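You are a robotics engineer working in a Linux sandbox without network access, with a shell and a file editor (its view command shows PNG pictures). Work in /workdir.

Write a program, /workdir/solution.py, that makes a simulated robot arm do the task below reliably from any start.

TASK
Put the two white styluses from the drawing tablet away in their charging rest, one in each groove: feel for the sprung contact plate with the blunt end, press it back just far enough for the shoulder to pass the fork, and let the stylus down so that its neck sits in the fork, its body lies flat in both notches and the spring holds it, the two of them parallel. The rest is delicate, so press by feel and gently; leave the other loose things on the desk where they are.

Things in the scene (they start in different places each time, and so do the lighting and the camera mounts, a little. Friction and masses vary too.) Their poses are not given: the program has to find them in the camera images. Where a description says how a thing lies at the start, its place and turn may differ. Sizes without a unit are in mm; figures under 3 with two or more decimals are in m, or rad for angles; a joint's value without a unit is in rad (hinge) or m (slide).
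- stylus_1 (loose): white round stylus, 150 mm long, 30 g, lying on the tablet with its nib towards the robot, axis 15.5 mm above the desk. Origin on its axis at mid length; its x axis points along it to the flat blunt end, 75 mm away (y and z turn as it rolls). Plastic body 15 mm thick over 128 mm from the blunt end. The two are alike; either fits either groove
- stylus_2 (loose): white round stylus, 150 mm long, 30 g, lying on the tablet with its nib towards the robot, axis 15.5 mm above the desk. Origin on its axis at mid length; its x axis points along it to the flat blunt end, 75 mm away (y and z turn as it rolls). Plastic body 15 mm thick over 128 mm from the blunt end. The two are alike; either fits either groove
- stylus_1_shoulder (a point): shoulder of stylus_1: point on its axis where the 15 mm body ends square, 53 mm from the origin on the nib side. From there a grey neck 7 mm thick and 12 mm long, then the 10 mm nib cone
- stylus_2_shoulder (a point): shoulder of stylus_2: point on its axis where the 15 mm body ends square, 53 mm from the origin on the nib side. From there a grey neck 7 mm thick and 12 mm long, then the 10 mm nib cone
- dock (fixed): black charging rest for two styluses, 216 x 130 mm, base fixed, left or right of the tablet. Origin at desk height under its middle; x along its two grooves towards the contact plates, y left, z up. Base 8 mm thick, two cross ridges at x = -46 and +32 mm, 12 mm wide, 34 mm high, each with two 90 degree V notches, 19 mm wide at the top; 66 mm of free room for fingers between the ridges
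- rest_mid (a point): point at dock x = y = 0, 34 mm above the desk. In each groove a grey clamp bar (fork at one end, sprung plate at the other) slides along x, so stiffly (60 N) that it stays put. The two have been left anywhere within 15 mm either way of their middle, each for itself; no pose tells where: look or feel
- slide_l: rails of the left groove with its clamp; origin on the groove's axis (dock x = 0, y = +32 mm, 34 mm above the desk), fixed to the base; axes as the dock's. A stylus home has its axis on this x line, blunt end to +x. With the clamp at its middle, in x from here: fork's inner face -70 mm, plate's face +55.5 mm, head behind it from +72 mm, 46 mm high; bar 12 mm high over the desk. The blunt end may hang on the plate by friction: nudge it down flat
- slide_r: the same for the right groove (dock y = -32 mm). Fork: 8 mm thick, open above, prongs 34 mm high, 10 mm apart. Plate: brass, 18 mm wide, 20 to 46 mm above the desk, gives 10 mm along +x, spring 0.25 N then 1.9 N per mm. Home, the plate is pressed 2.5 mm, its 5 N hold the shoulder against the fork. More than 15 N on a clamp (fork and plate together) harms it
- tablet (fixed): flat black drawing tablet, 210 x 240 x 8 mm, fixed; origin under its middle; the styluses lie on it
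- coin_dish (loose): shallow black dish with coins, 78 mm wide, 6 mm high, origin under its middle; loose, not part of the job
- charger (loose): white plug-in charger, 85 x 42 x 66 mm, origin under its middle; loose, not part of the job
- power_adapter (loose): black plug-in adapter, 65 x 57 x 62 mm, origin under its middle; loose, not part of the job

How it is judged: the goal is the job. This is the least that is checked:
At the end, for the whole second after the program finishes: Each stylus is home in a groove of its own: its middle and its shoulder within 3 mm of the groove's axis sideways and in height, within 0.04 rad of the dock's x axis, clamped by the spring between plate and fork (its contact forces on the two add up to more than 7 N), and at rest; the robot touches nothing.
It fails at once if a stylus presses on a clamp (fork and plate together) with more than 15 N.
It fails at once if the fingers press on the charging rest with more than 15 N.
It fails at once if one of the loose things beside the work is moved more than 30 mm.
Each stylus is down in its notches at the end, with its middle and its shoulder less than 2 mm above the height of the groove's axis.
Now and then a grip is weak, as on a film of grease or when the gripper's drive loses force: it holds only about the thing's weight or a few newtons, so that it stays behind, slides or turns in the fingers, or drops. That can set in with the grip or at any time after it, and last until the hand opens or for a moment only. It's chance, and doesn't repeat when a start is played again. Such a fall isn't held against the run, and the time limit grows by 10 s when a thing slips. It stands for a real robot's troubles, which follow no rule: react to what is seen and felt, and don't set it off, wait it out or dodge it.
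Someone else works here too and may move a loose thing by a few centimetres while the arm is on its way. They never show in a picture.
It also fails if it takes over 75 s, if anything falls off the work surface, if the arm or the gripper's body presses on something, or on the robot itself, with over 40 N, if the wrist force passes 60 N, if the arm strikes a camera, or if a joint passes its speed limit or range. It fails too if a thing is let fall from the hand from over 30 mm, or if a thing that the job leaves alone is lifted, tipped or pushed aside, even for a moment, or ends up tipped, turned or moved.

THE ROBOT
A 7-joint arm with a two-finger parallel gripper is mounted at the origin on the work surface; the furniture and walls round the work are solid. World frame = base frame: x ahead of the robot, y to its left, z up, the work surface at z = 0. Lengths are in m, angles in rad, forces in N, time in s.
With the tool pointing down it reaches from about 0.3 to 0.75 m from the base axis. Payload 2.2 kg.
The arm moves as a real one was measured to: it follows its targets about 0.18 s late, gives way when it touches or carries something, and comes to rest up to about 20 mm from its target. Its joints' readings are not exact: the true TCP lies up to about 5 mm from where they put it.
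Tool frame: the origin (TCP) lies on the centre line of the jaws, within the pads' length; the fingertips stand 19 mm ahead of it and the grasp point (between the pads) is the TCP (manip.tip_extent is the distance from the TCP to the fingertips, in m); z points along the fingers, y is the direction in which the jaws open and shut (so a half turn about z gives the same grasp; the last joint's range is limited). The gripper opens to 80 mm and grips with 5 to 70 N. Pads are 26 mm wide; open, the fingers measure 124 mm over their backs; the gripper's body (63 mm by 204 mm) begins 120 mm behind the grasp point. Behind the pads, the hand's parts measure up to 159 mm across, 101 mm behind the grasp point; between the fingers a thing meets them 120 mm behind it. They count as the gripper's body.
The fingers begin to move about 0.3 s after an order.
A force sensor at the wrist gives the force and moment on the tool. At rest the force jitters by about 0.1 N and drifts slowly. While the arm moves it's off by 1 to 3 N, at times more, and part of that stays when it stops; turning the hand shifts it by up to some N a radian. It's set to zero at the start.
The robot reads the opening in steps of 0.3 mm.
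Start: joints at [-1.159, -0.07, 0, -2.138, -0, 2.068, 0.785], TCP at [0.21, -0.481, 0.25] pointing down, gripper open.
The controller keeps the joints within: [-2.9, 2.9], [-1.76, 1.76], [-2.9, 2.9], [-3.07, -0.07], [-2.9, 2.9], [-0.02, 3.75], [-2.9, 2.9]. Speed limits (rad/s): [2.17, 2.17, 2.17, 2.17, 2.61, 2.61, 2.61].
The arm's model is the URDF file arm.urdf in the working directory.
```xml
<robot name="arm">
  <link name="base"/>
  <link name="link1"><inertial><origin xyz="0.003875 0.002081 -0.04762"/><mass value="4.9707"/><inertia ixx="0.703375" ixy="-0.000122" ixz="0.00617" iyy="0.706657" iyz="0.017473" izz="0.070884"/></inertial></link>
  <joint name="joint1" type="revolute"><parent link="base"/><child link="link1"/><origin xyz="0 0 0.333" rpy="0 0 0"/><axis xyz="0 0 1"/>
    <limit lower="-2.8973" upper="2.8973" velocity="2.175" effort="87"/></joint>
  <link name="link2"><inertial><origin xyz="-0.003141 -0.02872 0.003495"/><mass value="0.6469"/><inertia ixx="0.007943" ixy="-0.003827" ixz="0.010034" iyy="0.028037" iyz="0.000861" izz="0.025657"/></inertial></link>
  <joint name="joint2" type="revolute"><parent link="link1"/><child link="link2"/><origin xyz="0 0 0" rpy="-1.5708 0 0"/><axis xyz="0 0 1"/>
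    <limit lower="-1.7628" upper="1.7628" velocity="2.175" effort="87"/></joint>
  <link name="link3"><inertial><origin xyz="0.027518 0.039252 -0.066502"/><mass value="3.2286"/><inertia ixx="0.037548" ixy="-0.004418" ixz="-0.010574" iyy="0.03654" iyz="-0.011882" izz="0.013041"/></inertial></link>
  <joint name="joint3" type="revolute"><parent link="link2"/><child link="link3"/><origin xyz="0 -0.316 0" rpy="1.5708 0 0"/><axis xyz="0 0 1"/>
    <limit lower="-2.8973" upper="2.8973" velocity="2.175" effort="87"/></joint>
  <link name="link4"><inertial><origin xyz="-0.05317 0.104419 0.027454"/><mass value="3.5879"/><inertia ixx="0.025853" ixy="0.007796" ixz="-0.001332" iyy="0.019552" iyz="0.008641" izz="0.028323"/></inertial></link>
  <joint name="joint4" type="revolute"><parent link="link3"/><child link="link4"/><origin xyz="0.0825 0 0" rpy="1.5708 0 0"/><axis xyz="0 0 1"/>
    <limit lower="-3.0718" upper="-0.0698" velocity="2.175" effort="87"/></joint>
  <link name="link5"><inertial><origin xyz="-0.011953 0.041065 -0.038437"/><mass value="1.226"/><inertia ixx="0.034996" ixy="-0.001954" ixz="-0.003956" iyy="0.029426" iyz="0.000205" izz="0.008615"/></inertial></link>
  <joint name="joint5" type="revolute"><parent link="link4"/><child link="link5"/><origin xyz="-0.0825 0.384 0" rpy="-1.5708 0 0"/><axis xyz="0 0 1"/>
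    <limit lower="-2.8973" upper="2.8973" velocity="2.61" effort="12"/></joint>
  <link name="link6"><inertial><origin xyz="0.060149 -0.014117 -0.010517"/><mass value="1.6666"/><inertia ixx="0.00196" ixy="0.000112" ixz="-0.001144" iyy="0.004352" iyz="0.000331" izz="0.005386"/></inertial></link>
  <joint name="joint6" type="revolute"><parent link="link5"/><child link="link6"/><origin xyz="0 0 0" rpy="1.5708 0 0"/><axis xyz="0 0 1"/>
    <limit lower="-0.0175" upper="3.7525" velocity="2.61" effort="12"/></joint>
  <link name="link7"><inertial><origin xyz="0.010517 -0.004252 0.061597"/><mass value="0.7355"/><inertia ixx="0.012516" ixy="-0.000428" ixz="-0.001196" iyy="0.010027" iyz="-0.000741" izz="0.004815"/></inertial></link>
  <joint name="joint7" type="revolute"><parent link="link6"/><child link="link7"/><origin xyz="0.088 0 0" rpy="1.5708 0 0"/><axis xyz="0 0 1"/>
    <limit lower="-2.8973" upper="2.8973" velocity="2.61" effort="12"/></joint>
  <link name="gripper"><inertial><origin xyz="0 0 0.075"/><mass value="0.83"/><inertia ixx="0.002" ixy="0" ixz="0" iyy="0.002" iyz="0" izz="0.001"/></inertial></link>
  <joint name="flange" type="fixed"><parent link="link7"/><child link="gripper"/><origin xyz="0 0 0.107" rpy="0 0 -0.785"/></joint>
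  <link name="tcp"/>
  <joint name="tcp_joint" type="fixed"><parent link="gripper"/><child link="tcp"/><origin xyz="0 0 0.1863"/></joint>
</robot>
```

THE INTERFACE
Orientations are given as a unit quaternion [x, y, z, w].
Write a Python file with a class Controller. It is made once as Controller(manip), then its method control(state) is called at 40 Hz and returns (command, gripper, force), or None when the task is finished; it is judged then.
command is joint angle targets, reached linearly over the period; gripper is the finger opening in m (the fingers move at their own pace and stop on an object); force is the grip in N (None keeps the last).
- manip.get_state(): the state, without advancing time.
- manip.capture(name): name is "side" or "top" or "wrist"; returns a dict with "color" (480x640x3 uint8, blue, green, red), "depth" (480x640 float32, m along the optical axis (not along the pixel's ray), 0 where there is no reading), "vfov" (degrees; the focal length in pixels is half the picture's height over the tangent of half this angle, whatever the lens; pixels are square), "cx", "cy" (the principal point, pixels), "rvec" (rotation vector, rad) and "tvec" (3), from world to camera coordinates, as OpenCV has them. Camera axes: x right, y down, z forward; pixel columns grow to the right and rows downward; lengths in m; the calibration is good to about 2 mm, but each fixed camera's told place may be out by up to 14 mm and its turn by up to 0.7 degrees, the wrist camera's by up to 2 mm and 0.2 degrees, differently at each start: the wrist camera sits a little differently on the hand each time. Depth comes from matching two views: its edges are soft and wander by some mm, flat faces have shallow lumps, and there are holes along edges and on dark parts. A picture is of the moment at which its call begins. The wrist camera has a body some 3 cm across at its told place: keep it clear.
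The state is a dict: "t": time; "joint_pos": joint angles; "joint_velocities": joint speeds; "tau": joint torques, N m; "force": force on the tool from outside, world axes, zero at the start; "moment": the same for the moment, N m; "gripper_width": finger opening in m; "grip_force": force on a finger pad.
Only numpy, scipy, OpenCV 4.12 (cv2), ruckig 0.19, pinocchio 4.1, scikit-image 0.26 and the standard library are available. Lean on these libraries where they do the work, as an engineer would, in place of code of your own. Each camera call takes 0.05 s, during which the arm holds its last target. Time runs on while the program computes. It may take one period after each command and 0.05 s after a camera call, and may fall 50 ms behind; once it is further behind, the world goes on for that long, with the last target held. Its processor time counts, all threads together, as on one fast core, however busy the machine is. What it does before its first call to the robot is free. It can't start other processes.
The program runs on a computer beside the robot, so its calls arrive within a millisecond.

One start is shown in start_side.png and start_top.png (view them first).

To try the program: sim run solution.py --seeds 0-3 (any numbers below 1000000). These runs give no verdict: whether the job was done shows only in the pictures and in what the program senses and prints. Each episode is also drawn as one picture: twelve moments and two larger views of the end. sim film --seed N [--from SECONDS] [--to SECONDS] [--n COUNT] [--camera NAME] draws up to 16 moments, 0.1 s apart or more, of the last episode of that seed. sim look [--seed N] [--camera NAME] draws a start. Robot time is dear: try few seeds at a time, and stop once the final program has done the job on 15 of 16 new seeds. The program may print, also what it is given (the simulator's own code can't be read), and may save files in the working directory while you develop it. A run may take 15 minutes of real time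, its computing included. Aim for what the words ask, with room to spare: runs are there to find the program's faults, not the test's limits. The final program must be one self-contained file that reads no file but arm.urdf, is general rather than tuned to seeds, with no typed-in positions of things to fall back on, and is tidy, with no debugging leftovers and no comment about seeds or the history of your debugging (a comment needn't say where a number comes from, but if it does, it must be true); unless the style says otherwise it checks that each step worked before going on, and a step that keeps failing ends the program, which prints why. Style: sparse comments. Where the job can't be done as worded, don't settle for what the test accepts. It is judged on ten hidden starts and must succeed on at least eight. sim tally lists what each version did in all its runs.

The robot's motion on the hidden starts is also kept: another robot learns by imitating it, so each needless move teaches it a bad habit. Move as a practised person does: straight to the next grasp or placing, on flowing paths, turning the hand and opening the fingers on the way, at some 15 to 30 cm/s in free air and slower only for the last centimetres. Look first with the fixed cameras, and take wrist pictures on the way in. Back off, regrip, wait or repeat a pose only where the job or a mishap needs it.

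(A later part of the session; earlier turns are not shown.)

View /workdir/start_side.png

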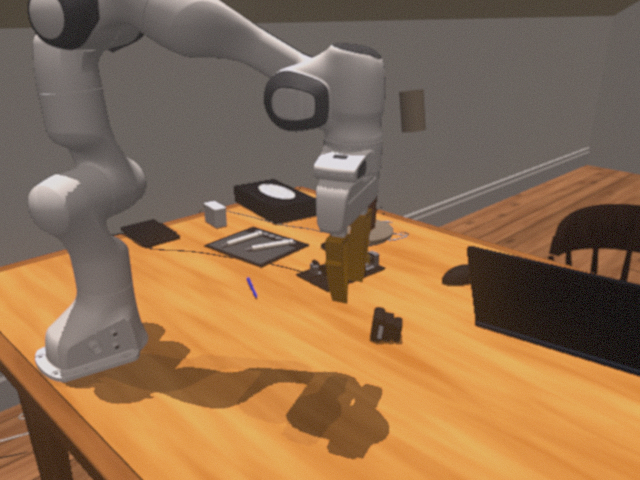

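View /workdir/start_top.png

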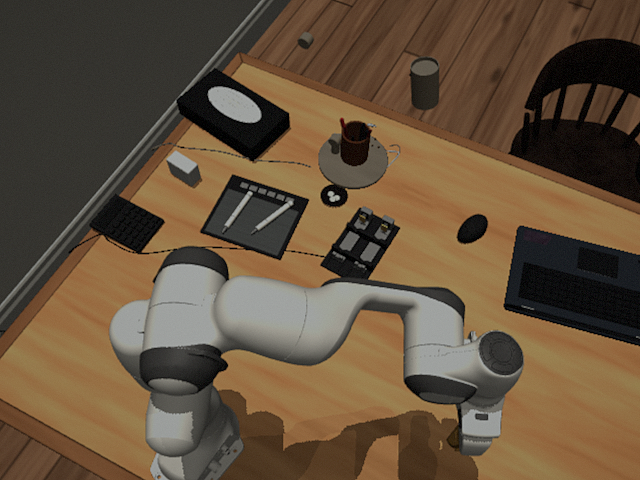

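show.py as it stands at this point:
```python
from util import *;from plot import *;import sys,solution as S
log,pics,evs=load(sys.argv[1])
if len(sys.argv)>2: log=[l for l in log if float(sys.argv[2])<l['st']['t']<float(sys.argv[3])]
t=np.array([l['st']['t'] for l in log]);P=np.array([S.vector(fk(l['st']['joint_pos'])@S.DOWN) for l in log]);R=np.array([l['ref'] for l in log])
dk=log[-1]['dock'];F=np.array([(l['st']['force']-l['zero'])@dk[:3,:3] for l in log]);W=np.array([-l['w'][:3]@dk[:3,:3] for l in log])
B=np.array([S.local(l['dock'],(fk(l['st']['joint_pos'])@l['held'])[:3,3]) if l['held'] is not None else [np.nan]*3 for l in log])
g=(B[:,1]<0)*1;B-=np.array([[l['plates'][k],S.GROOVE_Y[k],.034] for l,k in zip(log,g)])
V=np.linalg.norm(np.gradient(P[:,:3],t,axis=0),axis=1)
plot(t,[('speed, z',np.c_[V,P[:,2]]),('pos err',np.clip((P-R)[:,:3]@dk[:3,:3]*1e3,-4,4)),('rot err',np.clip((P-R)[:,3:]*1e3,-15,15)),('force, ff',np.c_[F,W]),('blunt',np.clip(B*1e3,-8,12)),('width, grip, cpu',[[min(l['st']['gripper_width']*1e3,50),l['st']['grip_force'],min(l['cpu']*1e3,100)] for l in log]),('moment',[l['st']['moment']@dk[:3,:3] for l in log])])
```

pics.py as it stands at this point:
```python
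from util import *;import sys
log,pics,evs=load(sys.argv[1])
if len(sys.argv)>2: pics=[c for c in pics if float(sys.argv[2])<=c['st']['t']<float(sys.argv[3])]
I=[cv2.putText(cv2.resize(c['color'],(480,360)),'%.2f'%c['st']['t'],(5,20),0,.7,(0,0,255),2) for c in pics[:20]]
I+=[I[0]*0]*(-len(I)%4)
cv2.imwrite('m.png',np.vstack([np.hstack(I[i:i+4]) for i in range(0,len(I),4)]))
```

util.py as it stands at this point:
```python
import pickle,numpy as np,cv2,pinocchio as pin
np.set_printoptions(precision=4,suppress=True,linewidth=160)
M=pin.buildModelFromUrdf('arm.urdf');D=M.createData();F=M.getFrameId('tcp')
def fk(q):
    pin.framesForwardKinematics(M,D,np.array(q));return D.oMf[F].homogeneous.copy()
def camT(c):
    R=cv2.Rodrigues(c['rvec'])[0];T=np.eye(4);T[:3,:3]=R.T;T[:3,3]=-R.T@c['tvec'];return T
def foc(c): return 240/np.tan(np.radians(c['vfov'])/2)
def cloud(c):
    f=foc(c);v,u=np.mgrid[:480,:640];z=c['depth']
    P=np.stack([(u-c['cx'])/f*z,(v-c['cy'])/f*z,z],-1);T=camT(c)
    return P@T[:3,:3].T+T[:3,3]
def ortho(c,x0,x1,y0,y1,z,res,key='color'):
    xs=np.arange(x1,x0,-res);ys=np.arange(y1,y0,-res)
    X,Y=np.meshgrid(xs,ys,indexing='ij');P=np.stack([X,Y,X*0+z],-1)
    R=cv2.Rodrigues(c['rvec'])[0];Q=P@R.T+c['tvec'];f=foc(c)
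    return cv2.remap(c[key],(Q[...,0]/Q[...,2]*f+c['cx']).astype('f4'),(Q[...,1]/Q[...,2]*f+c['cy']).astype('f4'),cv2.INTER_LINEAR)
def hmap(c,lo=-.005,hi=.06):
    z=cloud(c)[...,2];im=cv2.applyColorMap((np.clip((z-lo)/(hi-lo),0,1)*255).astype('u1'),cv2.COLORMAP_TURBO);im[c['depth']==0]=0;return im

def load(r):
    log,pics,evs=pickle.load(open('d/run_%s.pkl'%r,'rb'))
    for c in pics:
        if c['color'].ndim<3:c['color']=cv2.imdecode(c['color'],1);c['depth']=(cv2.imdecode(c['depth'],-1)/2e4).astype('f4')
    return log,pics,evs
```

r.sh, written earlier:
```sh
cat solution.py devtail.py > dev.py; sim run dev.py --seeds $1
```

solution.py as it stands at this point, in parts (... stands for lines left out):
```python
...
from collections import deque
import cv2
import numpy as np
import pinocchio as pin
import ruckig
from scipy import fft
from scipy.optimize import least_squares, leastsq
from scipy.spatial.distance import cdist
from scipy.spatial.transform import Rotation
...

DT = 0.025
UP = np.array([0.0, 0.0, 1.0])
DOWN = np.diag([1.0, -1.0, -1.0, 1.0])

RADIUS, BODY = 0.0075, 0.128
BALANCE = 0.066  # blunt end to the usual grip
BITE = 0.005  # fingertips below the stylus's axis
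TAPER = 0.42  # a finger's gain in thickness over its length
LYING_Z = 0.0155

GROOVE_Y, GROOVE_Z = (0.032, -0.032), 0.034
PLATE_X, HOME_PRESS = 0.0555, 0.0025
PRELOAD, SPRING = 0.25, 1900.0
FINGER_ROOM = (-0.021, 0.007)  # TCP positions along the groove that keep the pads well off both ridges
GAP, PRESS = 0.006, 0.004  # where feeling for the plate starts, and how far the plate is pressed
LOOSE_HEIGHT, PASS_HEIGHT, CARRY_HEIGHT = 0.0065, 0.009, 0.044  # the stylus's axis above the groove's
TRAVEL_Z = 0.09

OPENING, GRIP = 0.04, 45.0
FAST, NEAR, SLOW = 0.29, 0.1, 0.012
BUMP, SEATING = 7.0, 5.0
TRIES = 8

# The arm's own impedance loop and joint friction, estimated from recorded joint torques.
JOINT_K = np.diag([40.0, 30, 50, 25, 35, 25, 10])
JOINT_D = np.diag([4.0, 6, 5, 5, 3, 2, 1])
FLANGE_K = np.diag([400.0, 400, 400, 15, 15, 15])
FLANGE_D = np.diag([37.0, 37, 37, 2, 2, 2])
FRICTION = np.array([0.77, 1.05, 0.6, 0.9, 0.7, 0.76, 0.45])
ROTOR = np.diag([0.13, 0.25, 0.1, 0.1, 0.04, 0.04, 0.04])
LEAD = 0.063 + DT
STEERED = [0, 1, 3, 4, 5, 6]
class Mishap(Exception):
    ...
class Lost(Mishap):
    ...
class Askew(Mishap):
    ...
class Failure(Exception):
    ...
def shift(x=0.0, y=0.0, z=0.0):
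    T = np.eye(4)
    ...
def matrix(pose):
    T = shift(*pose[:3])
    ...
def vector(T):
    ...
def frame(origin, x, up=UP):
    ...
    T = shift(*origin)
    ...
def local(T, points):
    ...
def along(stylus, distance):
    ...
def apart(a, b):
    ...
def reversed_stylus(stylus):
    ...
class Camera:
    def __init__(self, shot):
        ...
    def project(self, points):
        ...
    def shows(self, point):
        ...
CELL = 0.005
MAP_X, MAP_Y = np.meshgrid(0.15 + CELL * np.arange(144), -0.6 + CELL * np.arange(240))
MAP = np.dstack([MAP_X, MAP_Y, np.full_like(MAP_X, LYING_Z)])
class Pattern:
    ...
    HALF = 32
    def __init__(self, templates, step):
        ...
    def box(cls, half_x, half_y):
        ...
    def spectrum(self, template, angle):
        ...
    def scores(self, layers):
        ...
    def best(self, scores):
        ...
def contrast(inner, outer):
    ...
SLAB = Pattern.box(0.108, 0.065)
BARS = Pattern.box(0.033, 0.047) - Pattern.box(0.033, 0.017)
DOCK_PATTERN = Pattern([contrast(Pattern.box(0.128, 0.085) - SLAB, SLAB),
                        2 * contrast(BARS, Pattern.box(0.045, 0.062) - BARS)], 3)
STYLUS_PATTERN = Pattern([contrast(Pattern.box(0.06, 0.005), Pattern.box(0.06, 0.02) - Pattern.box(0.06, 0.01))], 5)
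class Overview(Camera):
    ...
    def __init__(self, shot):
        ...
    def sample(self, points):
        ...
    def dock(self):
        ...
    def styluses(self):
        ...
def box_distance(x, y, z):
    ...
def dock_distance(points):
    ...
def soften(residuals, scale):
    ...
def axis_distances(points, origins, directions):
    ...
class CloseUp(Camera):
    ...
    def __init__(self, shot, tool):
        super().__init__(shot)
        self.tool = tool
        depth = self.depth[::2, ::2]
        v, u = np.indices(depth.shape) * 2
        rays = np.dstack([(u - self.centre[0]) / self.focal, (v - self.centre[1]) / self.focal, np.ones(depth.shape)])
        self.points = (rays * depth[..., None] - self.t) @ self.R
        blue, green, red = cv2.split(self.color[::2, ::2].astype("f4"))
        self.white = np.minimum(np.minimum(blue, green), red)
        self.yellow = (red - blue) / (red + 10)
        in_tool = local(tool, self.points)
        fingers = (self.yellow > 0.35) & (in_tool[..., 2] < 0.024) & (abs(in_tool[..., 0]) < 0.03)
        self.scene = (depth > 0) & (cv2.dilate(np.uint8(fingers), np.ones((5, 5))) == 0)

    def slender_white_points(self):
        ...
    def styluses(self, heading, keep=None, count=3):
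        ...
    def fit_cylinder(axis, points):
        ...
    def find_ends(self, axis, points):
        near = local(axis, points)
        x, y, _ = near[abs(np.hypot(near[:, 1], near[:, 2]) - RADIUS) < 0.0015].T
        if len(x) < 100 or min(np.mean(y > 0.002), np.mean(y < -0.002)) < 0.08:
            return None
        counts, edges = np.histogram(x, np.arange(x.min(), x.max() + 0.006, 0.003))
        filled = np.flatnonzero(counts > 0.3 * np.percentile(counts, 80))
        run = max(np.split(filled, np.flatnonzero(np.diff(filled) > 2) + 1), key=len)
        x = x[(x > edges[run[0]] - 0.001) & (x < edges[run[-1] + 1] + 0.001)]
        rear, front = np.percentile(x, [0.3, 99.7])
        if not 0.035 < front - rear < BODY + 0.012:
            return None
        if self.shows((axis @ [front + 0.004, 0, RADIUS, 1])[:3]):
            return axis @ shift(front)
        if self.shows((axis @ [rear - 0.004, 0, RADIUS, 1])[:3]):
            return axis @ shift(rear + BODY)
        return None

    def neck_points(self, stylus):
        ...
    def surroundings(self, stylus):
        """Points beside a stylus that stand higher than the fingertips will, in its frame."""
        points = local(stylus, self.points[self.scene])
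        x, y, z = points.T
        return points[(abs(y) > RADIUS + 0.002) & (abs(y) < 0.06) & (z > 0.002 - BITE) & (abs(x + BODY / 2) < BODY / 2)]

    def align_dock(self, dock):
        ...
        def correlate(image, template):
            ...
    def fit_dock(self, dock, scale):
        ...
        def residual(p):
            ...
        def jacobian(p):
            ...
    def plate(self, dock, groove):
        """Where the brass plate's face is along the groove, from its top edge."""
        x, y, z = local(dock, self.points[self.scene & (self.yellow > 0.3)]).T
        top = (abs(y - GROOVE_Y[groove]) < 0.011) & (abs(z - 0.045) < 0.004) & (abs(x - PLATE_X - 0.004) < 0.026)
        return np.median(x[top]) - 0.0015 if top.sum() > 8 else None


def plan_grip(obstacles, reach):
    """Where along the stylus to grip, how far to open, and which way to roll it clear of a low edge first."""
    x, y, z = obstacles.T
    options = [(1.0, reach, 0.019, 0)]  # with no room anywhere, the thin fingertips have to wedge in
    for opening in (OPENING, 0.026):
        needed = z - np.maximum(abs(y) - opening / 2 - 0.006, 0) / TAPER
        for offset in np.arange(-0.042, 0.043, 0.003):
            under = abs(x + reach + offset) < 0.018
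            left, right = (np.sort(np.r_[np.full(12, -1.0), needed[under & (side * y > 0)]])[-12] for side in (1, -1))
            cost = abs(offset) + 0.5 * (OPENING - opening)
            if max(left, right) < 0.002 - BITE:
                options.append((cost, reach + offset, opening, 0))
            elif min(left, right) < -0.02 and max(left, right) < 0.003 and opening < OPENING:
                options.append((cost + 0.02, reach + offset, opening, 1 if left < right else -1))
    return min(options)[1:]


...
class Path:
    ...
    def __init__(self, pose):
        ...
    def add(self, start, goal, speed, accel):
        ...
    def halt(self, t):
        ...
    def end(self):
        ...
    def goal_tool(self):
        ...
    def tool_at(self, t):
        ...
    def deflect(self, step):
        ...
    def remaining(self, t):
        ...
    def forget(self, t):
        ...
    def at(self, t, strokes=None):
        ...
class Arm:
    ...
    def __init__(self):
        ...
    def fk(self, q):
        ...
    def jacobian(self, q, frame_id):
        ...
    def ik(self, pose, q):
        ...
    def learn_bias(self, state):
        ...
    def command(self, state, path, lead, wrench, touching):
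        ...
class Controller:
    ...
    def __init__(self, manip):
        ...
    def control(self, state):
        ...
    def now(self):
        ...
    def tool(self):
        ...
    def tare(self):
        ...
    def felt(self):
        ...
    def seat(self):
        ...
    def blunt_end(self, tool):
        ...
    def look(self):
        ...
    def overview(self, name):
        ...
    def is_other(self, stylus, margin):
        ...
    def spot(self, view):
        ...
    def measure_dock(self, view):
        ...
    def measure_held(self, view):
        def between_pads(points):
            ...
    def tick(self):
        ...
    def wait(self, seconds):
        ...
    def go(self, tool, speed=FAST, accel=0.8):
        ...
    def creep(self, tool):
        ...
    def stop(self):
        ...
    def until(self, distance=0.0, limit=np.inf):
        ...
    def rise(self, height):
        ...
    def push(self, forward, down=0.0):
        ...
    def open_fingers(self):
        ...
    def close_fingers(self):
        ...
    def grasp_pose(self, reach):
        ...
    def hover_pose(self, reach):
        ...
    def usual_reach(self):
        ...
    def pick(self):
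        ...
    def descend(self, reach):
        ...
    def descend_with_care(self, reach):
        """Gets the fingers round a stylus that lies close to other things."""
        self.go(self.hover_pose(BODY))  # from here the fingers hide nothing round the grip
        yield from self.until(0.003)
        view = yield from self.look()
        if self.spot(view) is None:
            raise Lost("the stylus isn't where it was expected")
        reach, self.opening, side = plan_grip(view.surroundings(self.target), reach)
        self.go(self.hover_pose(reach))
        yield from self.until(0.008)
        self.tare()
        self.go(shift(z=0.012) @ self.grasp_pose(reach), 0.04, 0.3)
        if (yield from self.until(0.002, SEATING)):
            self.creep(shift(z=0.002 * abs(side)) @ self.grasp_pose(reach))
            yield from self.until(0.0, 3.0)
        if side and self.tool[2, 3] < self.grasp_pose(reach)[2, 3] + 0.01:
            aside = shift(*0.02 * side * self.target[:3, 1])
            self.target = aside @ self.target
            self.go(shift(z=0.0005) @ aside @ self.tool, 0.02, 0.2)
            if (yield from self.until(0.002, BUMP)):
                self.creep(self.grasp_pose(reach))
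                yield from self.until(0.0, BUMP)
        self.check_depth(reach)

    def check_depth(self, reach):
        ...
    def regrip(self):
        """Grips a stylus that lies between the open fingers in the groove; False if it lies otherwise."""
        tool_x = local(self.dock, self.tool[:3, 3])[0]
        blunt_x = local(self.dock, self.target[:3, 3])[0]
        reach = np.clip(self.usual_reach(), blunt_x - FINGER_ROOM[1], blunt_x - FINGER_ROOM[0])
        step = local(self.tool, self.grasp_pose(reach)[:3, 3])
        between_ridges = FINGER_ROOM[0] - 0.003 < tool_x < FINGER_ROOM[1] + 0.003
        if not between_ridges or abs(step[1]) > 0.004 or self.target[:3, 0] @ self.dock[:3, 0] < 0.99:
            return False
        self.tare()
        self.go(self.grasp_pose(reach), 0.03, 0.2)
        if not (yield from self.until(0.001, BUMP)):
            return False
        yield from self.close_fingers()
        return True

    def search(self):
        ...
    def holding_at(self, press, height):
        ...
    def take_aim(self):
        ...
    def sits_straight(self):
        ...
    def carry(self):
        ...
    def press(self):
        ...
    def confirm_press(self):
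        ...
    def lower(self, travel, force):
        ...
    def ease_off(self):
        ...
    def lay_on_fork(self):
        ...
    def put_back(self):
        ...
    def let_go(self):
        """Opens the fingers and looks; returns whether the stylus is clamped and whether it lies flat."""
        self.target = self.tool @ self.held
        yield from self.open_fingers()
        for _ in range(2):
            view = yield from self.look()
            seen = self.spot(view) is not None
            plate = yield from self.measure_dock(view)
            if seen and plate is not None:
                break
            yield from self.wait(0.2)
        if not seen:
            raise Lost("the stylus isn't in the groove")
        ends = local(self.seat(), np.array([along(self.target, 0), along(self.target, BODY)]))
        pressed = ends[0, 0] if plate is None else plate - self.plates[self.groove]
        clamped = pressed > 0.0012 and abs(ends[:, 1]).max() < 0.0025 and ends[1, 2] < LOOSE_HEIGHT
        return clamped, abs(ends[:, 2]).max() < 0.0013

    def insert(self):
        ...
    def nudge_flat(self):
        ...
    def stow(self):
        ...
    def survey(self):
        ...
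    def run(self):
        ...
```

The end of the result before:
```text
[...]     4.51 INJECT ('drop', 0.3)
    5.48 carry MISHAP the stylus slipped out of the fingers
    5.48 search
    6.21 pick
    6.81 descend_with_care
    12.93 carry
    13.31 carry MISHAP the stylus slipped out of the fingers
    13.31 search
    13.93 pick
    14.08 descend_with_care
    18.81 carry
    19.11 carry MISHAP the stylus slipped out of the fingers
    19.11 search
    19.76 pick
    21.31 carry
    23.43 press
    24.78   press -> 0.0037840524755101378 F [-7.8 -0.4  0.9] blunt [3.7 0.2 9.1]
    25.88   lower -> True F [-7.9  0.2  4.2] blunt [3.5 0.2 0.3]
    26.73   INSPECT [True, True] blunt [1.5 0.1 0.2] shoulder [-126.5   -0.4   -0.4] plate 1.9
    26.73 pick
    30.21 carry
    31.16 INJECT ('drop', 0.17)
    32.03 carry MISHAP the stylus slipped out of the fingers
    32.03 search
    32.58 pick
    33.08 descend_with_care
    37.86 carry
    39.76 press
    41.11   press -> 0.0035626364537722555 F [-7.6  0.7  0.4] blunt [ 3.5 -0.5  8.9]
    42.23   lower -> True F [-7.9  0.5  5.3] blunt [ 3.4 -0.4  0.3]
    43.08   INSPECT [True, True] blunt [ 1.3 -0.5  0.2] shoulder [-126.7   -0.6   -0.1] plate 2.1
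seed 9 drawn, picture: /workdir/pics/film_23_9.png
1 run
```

```bash
cd /workdir; python show.py 12 8 22; cp m.png m2.png; python pics.py 12 6.5 22
```

View /workdir/m.png

View /workdir/m2.png

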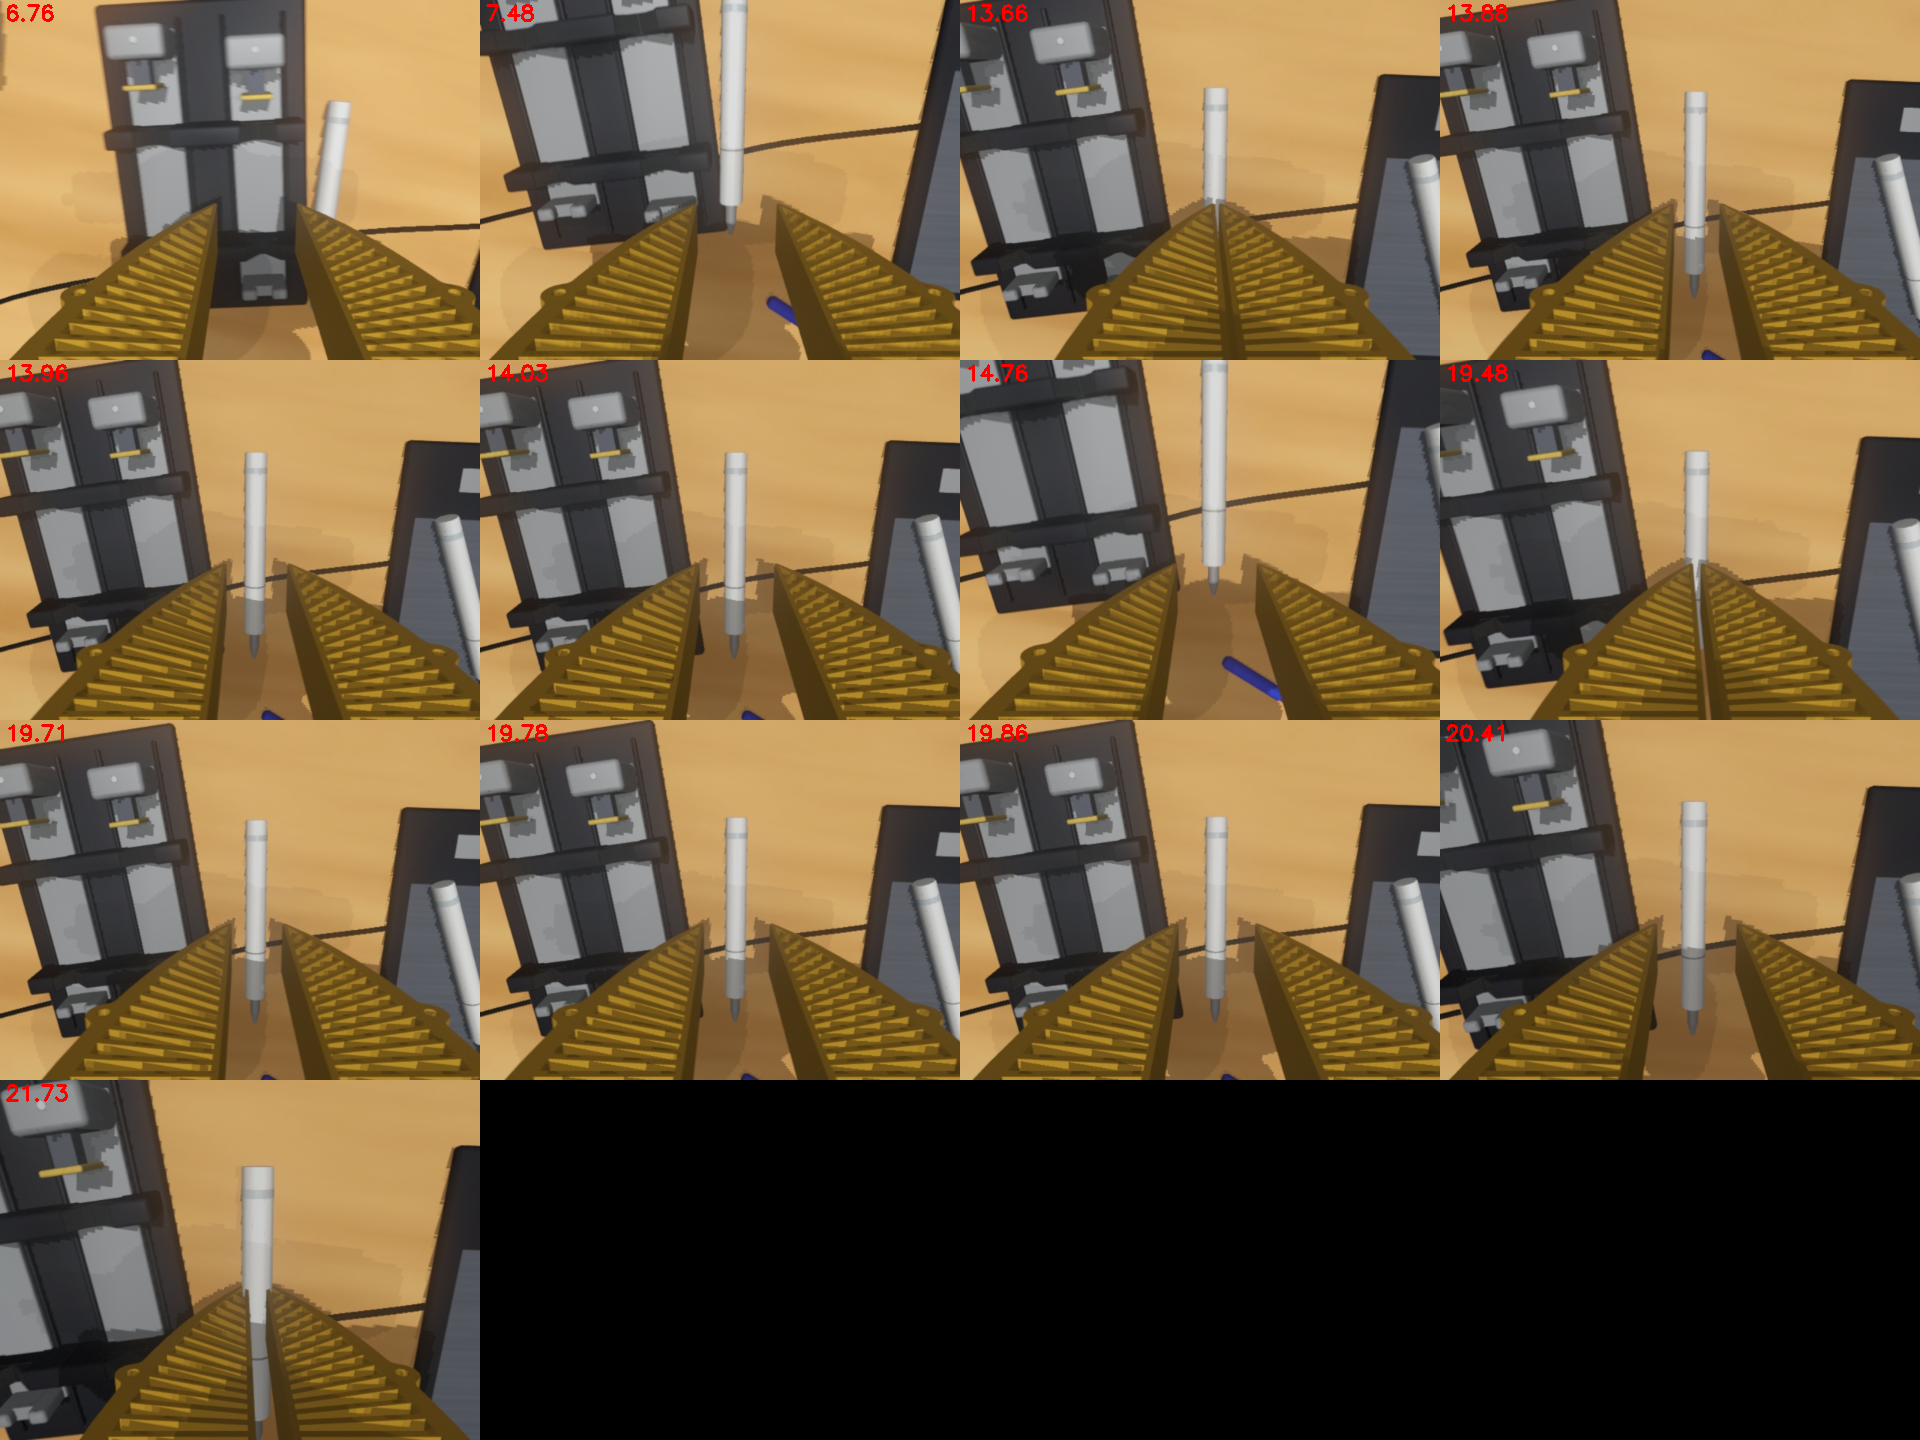

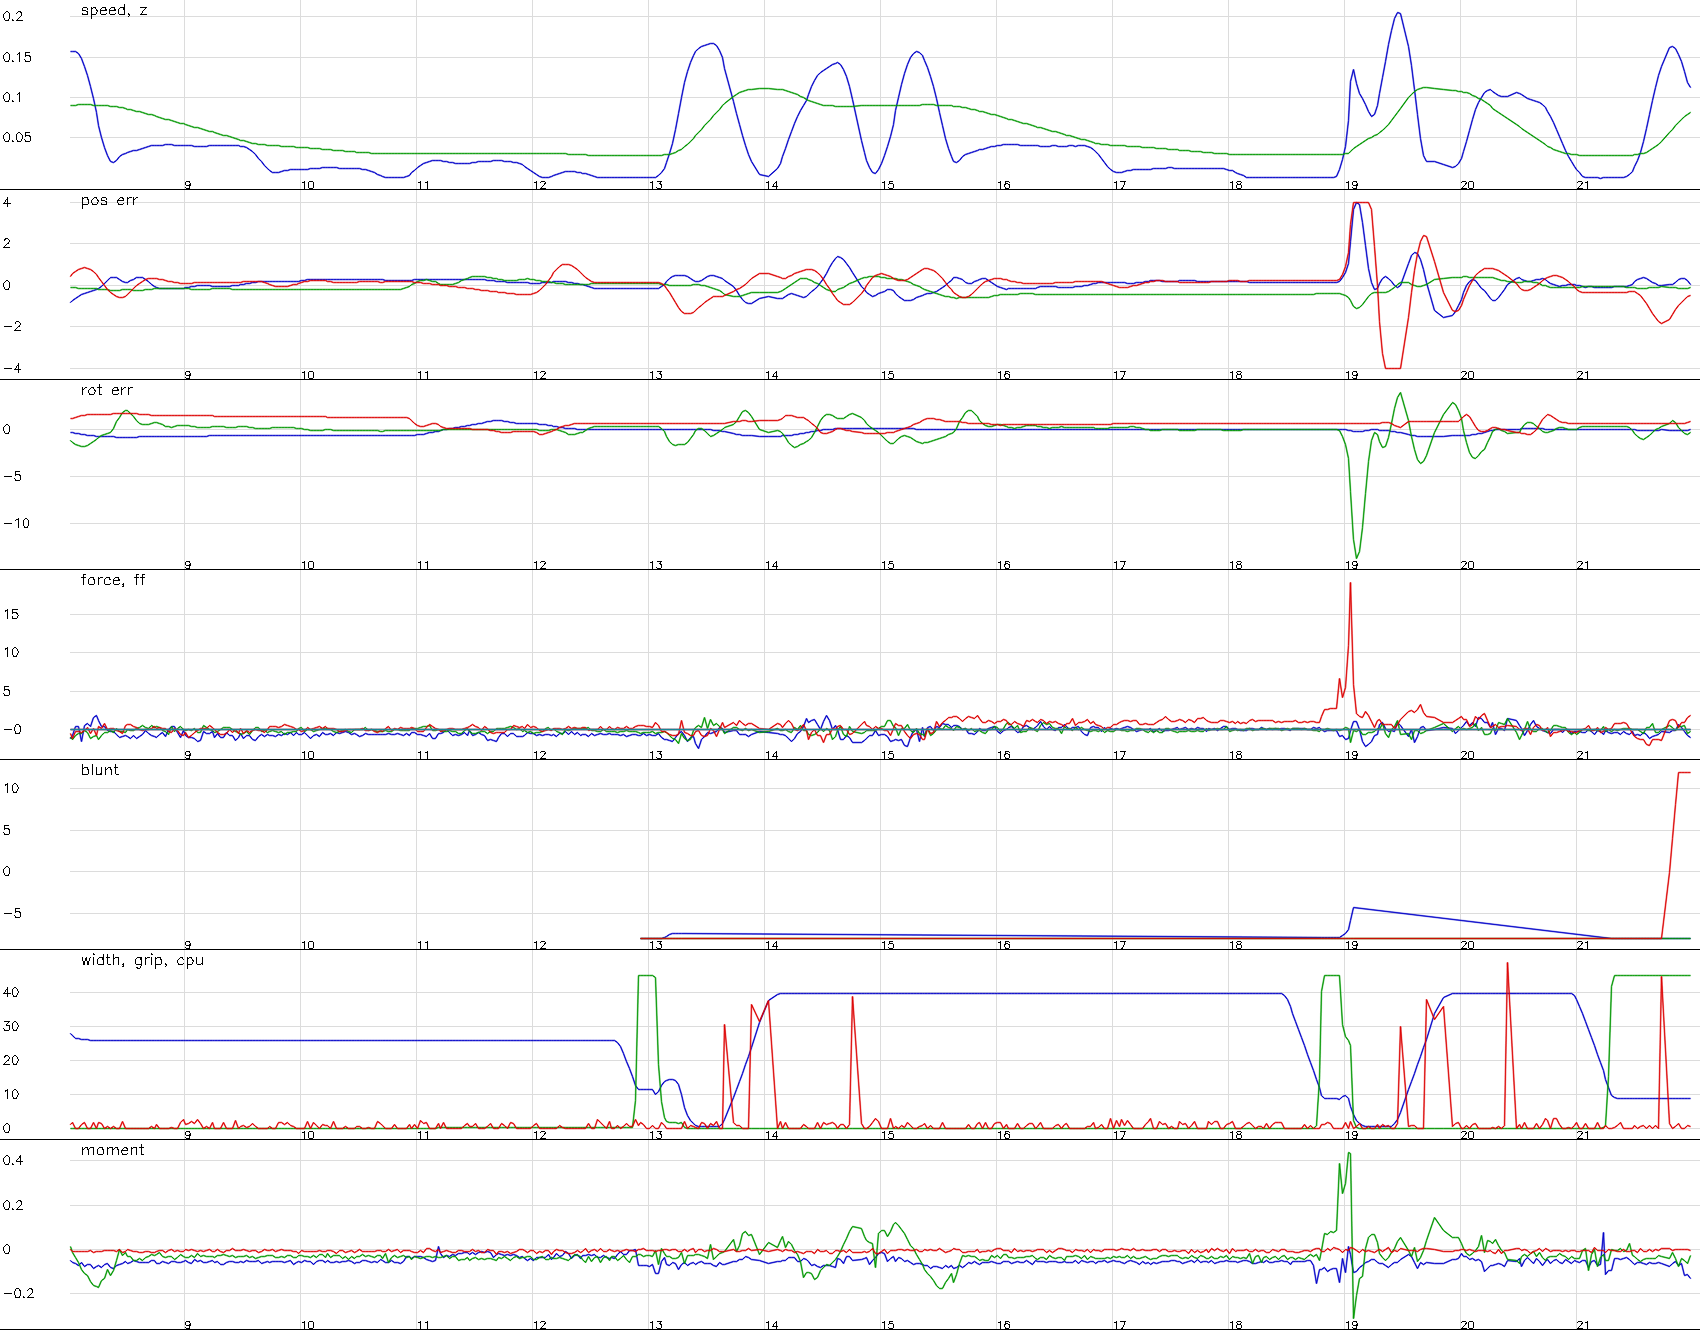

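```bash
cd /workdir; python - <<'E'
s=open('solution.py').read()
def rep(a,b,n=1):
    global s
    assert s.count(a)==n,a
    s=s.replace(a,b)
rep('BITE = 0.005','BITE = 0.006')
rep('0.002 - BITE','0.003 - BITE',2)
rep('0.04, 45.0','0.04, 30.0')
rep('''        counts, edges = np.histogram''','''        brass_x, brass_y, brass_z = local(axis, self.brass).T
        plate = brass_x[(abs(brass_y) < 0.009) & (abs(brass_z - 0.009) < 0.009) & (brass_x > np.median(x))]
        if len(plate) > 8:  # the plunger behind a contact plate would pass for more of the stylus
            x = x[x < np.median(plate)]
        counts, edges = np.histogram''')
rep('''np.ones((5, 5))) == 0)
''','''np.ones((5, 5))) == 0)
        self.brass = self.points[self.scene & (self.yellow > 0.3) & (abs(self.points[..., 2] - 0.045) < 0.017)]
''')
rep('local(dock, self.points[self.scene & (self.yellow > 0.3)]).T','local(dock, self.brass).T')
rep('''        self.go(shift(z=0.012) @ self.grasp_pose(reach), 0.04, 0.3)
        if (yield from self.until(0.002, SEATING)):
''','''        self.go(shift(z=0.015) @ self.grasp_pose(reach), 0.04, 0.3)
        if (yield from self.until(0.002, SEATING)):
            off = self.spot((yield from self.look()))
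            if off is not None and off > 0.008:
                raise Mishap("the stylus moved")
''')
rep('''        self.go(self.grasp_pose(reach), 0.03, 0.2)
''','''        self.go(shift(z=-0.002) @ self.grasp_pose(reach), 0.03, 0.2)
''')
rep('LOOSE_HEIGHT, PASS_HEIGHT, CARRY_HEIGHT = 0.0065,','LOOSE_HEIGHT, PASS_HEIGHT, CARRY_HEIGHT = 0.007,')
rep('ends[1, 2] < LOOSE_HEIGHT','ends[1, 2] < 0.006')
open('solution.py','w').write(s)
E
python - <<'E'
from util import *;import solution as S
log,pics,evs=load(11)
for c in pics:
  if 15<c['st']['t']<18 or 36<c['st']['t']<43:
    v=S.CloseUp(c,fk(c['st']['joint_pos']));dk=c['dock']
    print(round(c['st']['t'],2),[(S.vector(np.linalg.inv(dk)@s)*1e3).round(1) for s in v.styluses(dk[:3,0])],v.plate(dk,0),v.plate(dk,1))
E
sh r.sh 11-18 | grep -v '  aim'
```

```text
15.2 [array([ 51.7, -31.8,  58.1,   9.6,   1.9,  -1.9])] 0.06796204430063763 0.058528408438906665
15.47 [array([ 52. , -32.2,  45.3,   9.5,  -2.1,   4. ])] 0.06809027241067166 0.05790571068329041
16.98 [array([ 55.5, -31.6,  32.7,   9.5,  52.9,   3.9])] 0.06836333353528455 0.05781323335887814
36.42 [array([62.6, 32.5, 58. , 10. ,  0.3, -2.4]), array([ 59.1, -31.2,  33.6,  10.1,  -2.1,   9.2])] 0.06820842663045933 0.060524319083309186
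36.67 [array([62. , 32.4, 45.7, 10.2, -1.2, -1.2]), array([ 58.8, -31.3,  34.1,  10.2,  -0.9,   2.9])] 0.06800971041931367 0.060295181957649775
38.2 [array([66.1, 32.8, 32.1, 10.3, 56.8, -0.3]), array([ 58.8, -31.1,  33.8,  10.3,   3.9,   8.2])] 0.06827115627034532 0.06035084566107803
38.33 [array([66.1, 32.4, 32.1,  9.2, 55.2, -1.5]), array([ 58. , -31.1,  33.4,   9.2,  20.9,  20.4])] 0.06810361460163346 0.060250457013082834
38.4 [array([66.2, 32.6, 32.1,  9.2, 54.6,  0.5]), array([ 57.9, -31.3,  33.5,   9.2,  17.1,  13.7])] 0.06810143928411144 0.060216896132519994
39.1 [array([65.9, 31.7, 31.7,  9.2, 55.6, -0.1]), array([ 59.2, -32.5,  33.7,   9.2,  -0.4,  -1.9]), array([ 25.6,  34.5,  19.3,   9.3,  86.5, 110.4])] 0.06747384414788214 0.05938854948079696
42.4 [array([66. , 32.3, 31.8,  9.2, 57.4,  2.4]), array([ 59.1, -32. ,  33.8,   9.2,  -1.5,  -0.3])] 0.06782807396081403 0.05992693120593819
seed 11: ran (20.62 s, 0.17 s of it while the program computed)
  peaks (forces smoothed over 0.04 s; joint_speed as a share of its limit): {'wrist_N': 9.19, 'joint_speed': 0.26}
  printed:
    d/run_16.pkl
    0.05 pick
    3.33 carry
    6.36 press
    7.53   press -> 0.003138513170920473 F [-7.5 -0.4  0.5] blunt [ 3.2 -0.8  8.6]
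    8.71   lower -> True F [-8.2  0.   4. ] blunt [ 3.2 -0.2 -0. ]
    9.53   INSPECT [True, True] blunt [ 1.8 -0.  -0.2] shoulder [-126.2    0.4   -0.4] plate 2.3
    9.53 pick
    12.46 carry
    14.91 press
    16.43   press -> 0.0035077580785094925 F [-7.4 -0.5  0.2] blunt [3.2 0.1 8.8]
    17.66   lower -> True F [-7.9 -0.9  4. ] blunt [ 3.2  0.2 -0.5]
    18.48   INSPECT [True, True] blunt [ 1.2  0.2 -0.1] shoulder [-126.8   -0.3   -0.4] plate 2.3
seed 12: ran (22.04 s, 0.17 s of it while the program computed)
  peaks (forces smoothed over 0.04 s; joint_speed as a share of its limit): {'wrist_N': 9.23, 'joint_speed': 0.33}
  printed:
    d/run_14.pkl
    0.05 pick
    4.08 carry
    6.92 press
    8.22   press -> 0.0036142838861643813 F [-7.2  0.8 -0.1] blunt [ 3.5 -0.   8.8]
    9.47   lower -> True F [-7.5  0.6  4.1] blunt [ 3.7 -0.1 -0.2]
    10.30   INSPECT [True, True] blunt [ 1.6 -0.5 -0. ] shoulder [-126.4   -0.4   -0.3] plate 2.3
    10.30 pick
    13.70 carry
    16.68 press
    18.00   press -> 0.003698310113819142 F [-7.3  0.9  0.5] blunt [ 3.5 -0.5  8.8]
    19.10   lower -> True F [-7.8  0.7  5.6] blunt [ 3.6 -0.3  0.6]
    19.93   INSPECT [True, True] blunt [ 1.7 -0.4  0.4] shoulder [-126.3    0.     0.1] plate 2.6
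seed 13: ran (20.29 s, 0.14 s of it while the program computed)
  peaks (forces smoothed over 0.04 s; joint_speed as a share of its limit): {'wrist_N': 9.13, 'joint_speed': 0.57}
  printed:
    d/run_13.pkl
    0.05 pick
    3.33 carry
    6.38 press
    7.55   press -> 0.0036946492656915065 F [-7.5  0.1  0.6] blunt [ 3.8 -0.4  8.5]
    8.70   lower -> True F [-7.7  0.1  4.1] blunt [ 3.7 -0.2  0.1]
    9.53   INSPECT [True, True] blunt [ 2.2 -0.  -0.2] shoulder [-125.8   -0.1   -0.4] plate 2.5
    9.53 pick
    12.38 carry
    14.82 press
    16.07   press -> 0.0035642080304175584 F [-7.5 -0.4  0.2] blunt [ 3.4 -0.7  8.8]
    17.30   lower -> True F [-7.9 -0.8  4.1] blunt [ 3.4 -0.5 -0.5]
    18.12   INSPECT [True, True] blunt [ 1.2 -0.  -0.3] shoulder [-126.8   -0.5   -0.5] plate 2.4
seed 14: ran (21.83 s, 0.16 s of it while the program computed)
  peaks (forces smoothed over 0.04 s; joint_speed as a share of its limit): {'wrist_N': 8.89, 'joint_speed': 0.33}
  printed:
    d/run_15.pkl
    0.05 pick
    4.10 carry
    6.72 press
    8.40   press -> 0.003772887274672112 F [-8.   0.4  1. ] blunt [ 3.8 -1.2  9. ]
    9.60   lower -> True F [-7.9  0.3  4.1] blunt [ 3.5 -0.  -0.5]
    10.43   INSPECT [True, True] blunt [ 1.9 -0.  -0.2] shoulder [-126.1    0.    -0.6] plate 2.4
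    10.43 pick
    13.57 carry
    16.32 press
    17.73   press -> 0.0035939320616594993 F [-7.7  0.   0.4] blunt [ 3.6 -0.1  9.1]
    18.88   lower -> True F [-7.8  0.7  4.1] blunt [3.5 0.1 0.2]
    19.70   INSPECT [True, True] blunt [1.2 0.  0.3] shoulder [-126.8   -0.3   -0.2] plate 2.4
seed 15: ran (20.6 s, 0.28 s of it while the program computed)
  peaks (forces smoothed over 0.04 s; joint_speed as a share of its limit): {'wrist_N': 9.63, 'joint_speed': 0.25}
  printed:
    d/run_19.pkl
    0.05 pick
    3.41 carry
    6.53 press
    7.90   press -> 0.003714524740256084 F [-7.3 -0.7  0.2] blunt [3.6 0.2 8.6]
    9.03   lower -> True F [-7.9  0.1  4.6] blunt [3.7 0.2 0.2]
    9.85   INSPECT [True, True] blunt [2.4 0.  0.3] shoulder [-125.6    0.2   -0.2] plate 2.7
    9.85 pick
    12.80 carry
    15.30 press
    16.62   press -> 0.003660941523350356 F [-7.7 -0.6  0.5] blunt [ 3.5 -0.4  8.6]
    17.62   lower -> True F [-8.  -0.9  4.3] blunt [ 3.6 -0.1  0.3]
    18.45   INSPECT [True, True] blunt [ 1.2 -0.3  0.2] shoulder [-126.8   -0.8   -0.2] plate 2.3
seed 16: ran (21.07 s, 0.12 s of it while the program computed)
  peaks (forces smoothed over 0.04 s; joint_speed as a share of its limit): {'wrist_N': 9.25, 'joint_speed': 0.26}
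  printed:
    d/run_17.pkl
    0.05 pick
    3.27 carry
    6.47 press
    7.62   press -> 0.0030808885067465683 F [-7.9  0.   0.3] blunt [3.4 0.2 8.5]
    8.90   lower -> True F [-7.8  0.9  4.4] blunt [ 3.2  0.2 -0.2]
    9.72   INSPECT [True, True] blunt [ 1.9  0.2 -0.2] shoulder [-126.1    0.    -0.2] plate 2.3
    9.72 pick
    12.70 carry
    15.32 press
    16.80   press -> 0.0038354531708976016 F [-7.3 -0.6  0.2] blunt [ 3.6 -0.6  8.7]
    18.10   lower -> True F [-7.8 -0.9  4.6] blunt [ 3.7 -0.4 -0.5]
    18.93   INSPECT [True, True] blunt [ 2.4 -0.2 -0.3] shoulder [-125.6   -0.4   -0.4] plate 2.7
seed 17: ran (21.42 s, 0.23 s of it while the program computed)
  peaks (forces smoothed over 0.04 s; joint_speed as a share of its limit): {'wrist_N': 9.3, 'joint_speed': 0.55}
  printed:
    d/run_18.pkl
    0.05 pick
    4.08 carry
    6.80 press
    8.05   press -> 0.0031869732201553354 F [-6.8 -0.4  0.4] blunt [ 2.5 -0.5  8.5]
    9.25   lower -> True F [-7.7  0.5  4.2] blunt [ 2.9 -0.1 -0.1]
    10.07   INSPECT [True, True] blunt [ 0.8  0.3 -0.3] shoulder [-127.2   -0.2   -0.3] plate 2.0
    10.07 pick
    13.30 carry
    16.12 press
    17.30   press -> 0.0030035936344242173 F [-7.6  0.2  0.3] blunt [ 3.2 -0.3  8.5]
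    18.45   lower -> True F [-7.6  0.2  4.3] blunt [3.1 0.2 0.3]
    19.27   INSPECT [True, True] blunt [ 1.3  0.1 -0.1] shoulder [-126.7   -0.3   -0.3] plate 2.1
seed 18: ran (20.12 s, 0.19 s of it while the program computed)
  peaks (forces smoothed over 0.04 s; joint_speed as a share of its limit): {'wrist_N': 9.04, 'joint_speed': 0.39}
  printed:
    d/run_20.pkl
    0.05 pick
    3.33 carry
    6.35 press
    7.55   press -> 0.0033795747831618914 F [-7.  -0.4  0.2] blunt [ 3.  -0.6  8.7]
    8.68   lower -> True F [-8.1 -0.   4. ] blunt [ 3.4 -0.3  0.1]
    9.50   INSPECT [True, True] blunt [ 1.5  0.1 -0. ] shoulder [-126.5   -0.3   -0.5] plate 2.4
    9.50 pick
    12.32 carry
    14.78 press
    16.00   press -> 0.003767834712423701 F [-7.6 -0.4  0.6] blunt [ 3.7 -1.1  8.7]
    17.15   lower -> True F [-7.8 -0.   4.1] blunt [ 3.8 -0.5 -0.2]
    17.98   INSPECT [True, True] blunt [ 2.  -0.2  0.1] shoulder [-126.    -0.3   -0.6] plate 2.6
seed 11 drawn, picture: /workdir/pics/film_31_11.png
seed 12 drawn, picture: /workdir/pics/film_31_12.png
seed 13 drawn, picture: /workdir/pics/film_31_13.png
seed 14 drawn, picture: /workdir/pics/film_31_14.png
seed 15 drawn, picture: /workdir/pics/film_31_15.png
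seed 16 drawn, picture: /workdir/pics/film_31_16.png
seed 17 drawn, picture: /workdir/pics/film_31_17.png
seed 18 drawn, picture: /workdir/pics/film_31_18.png
8 run
```

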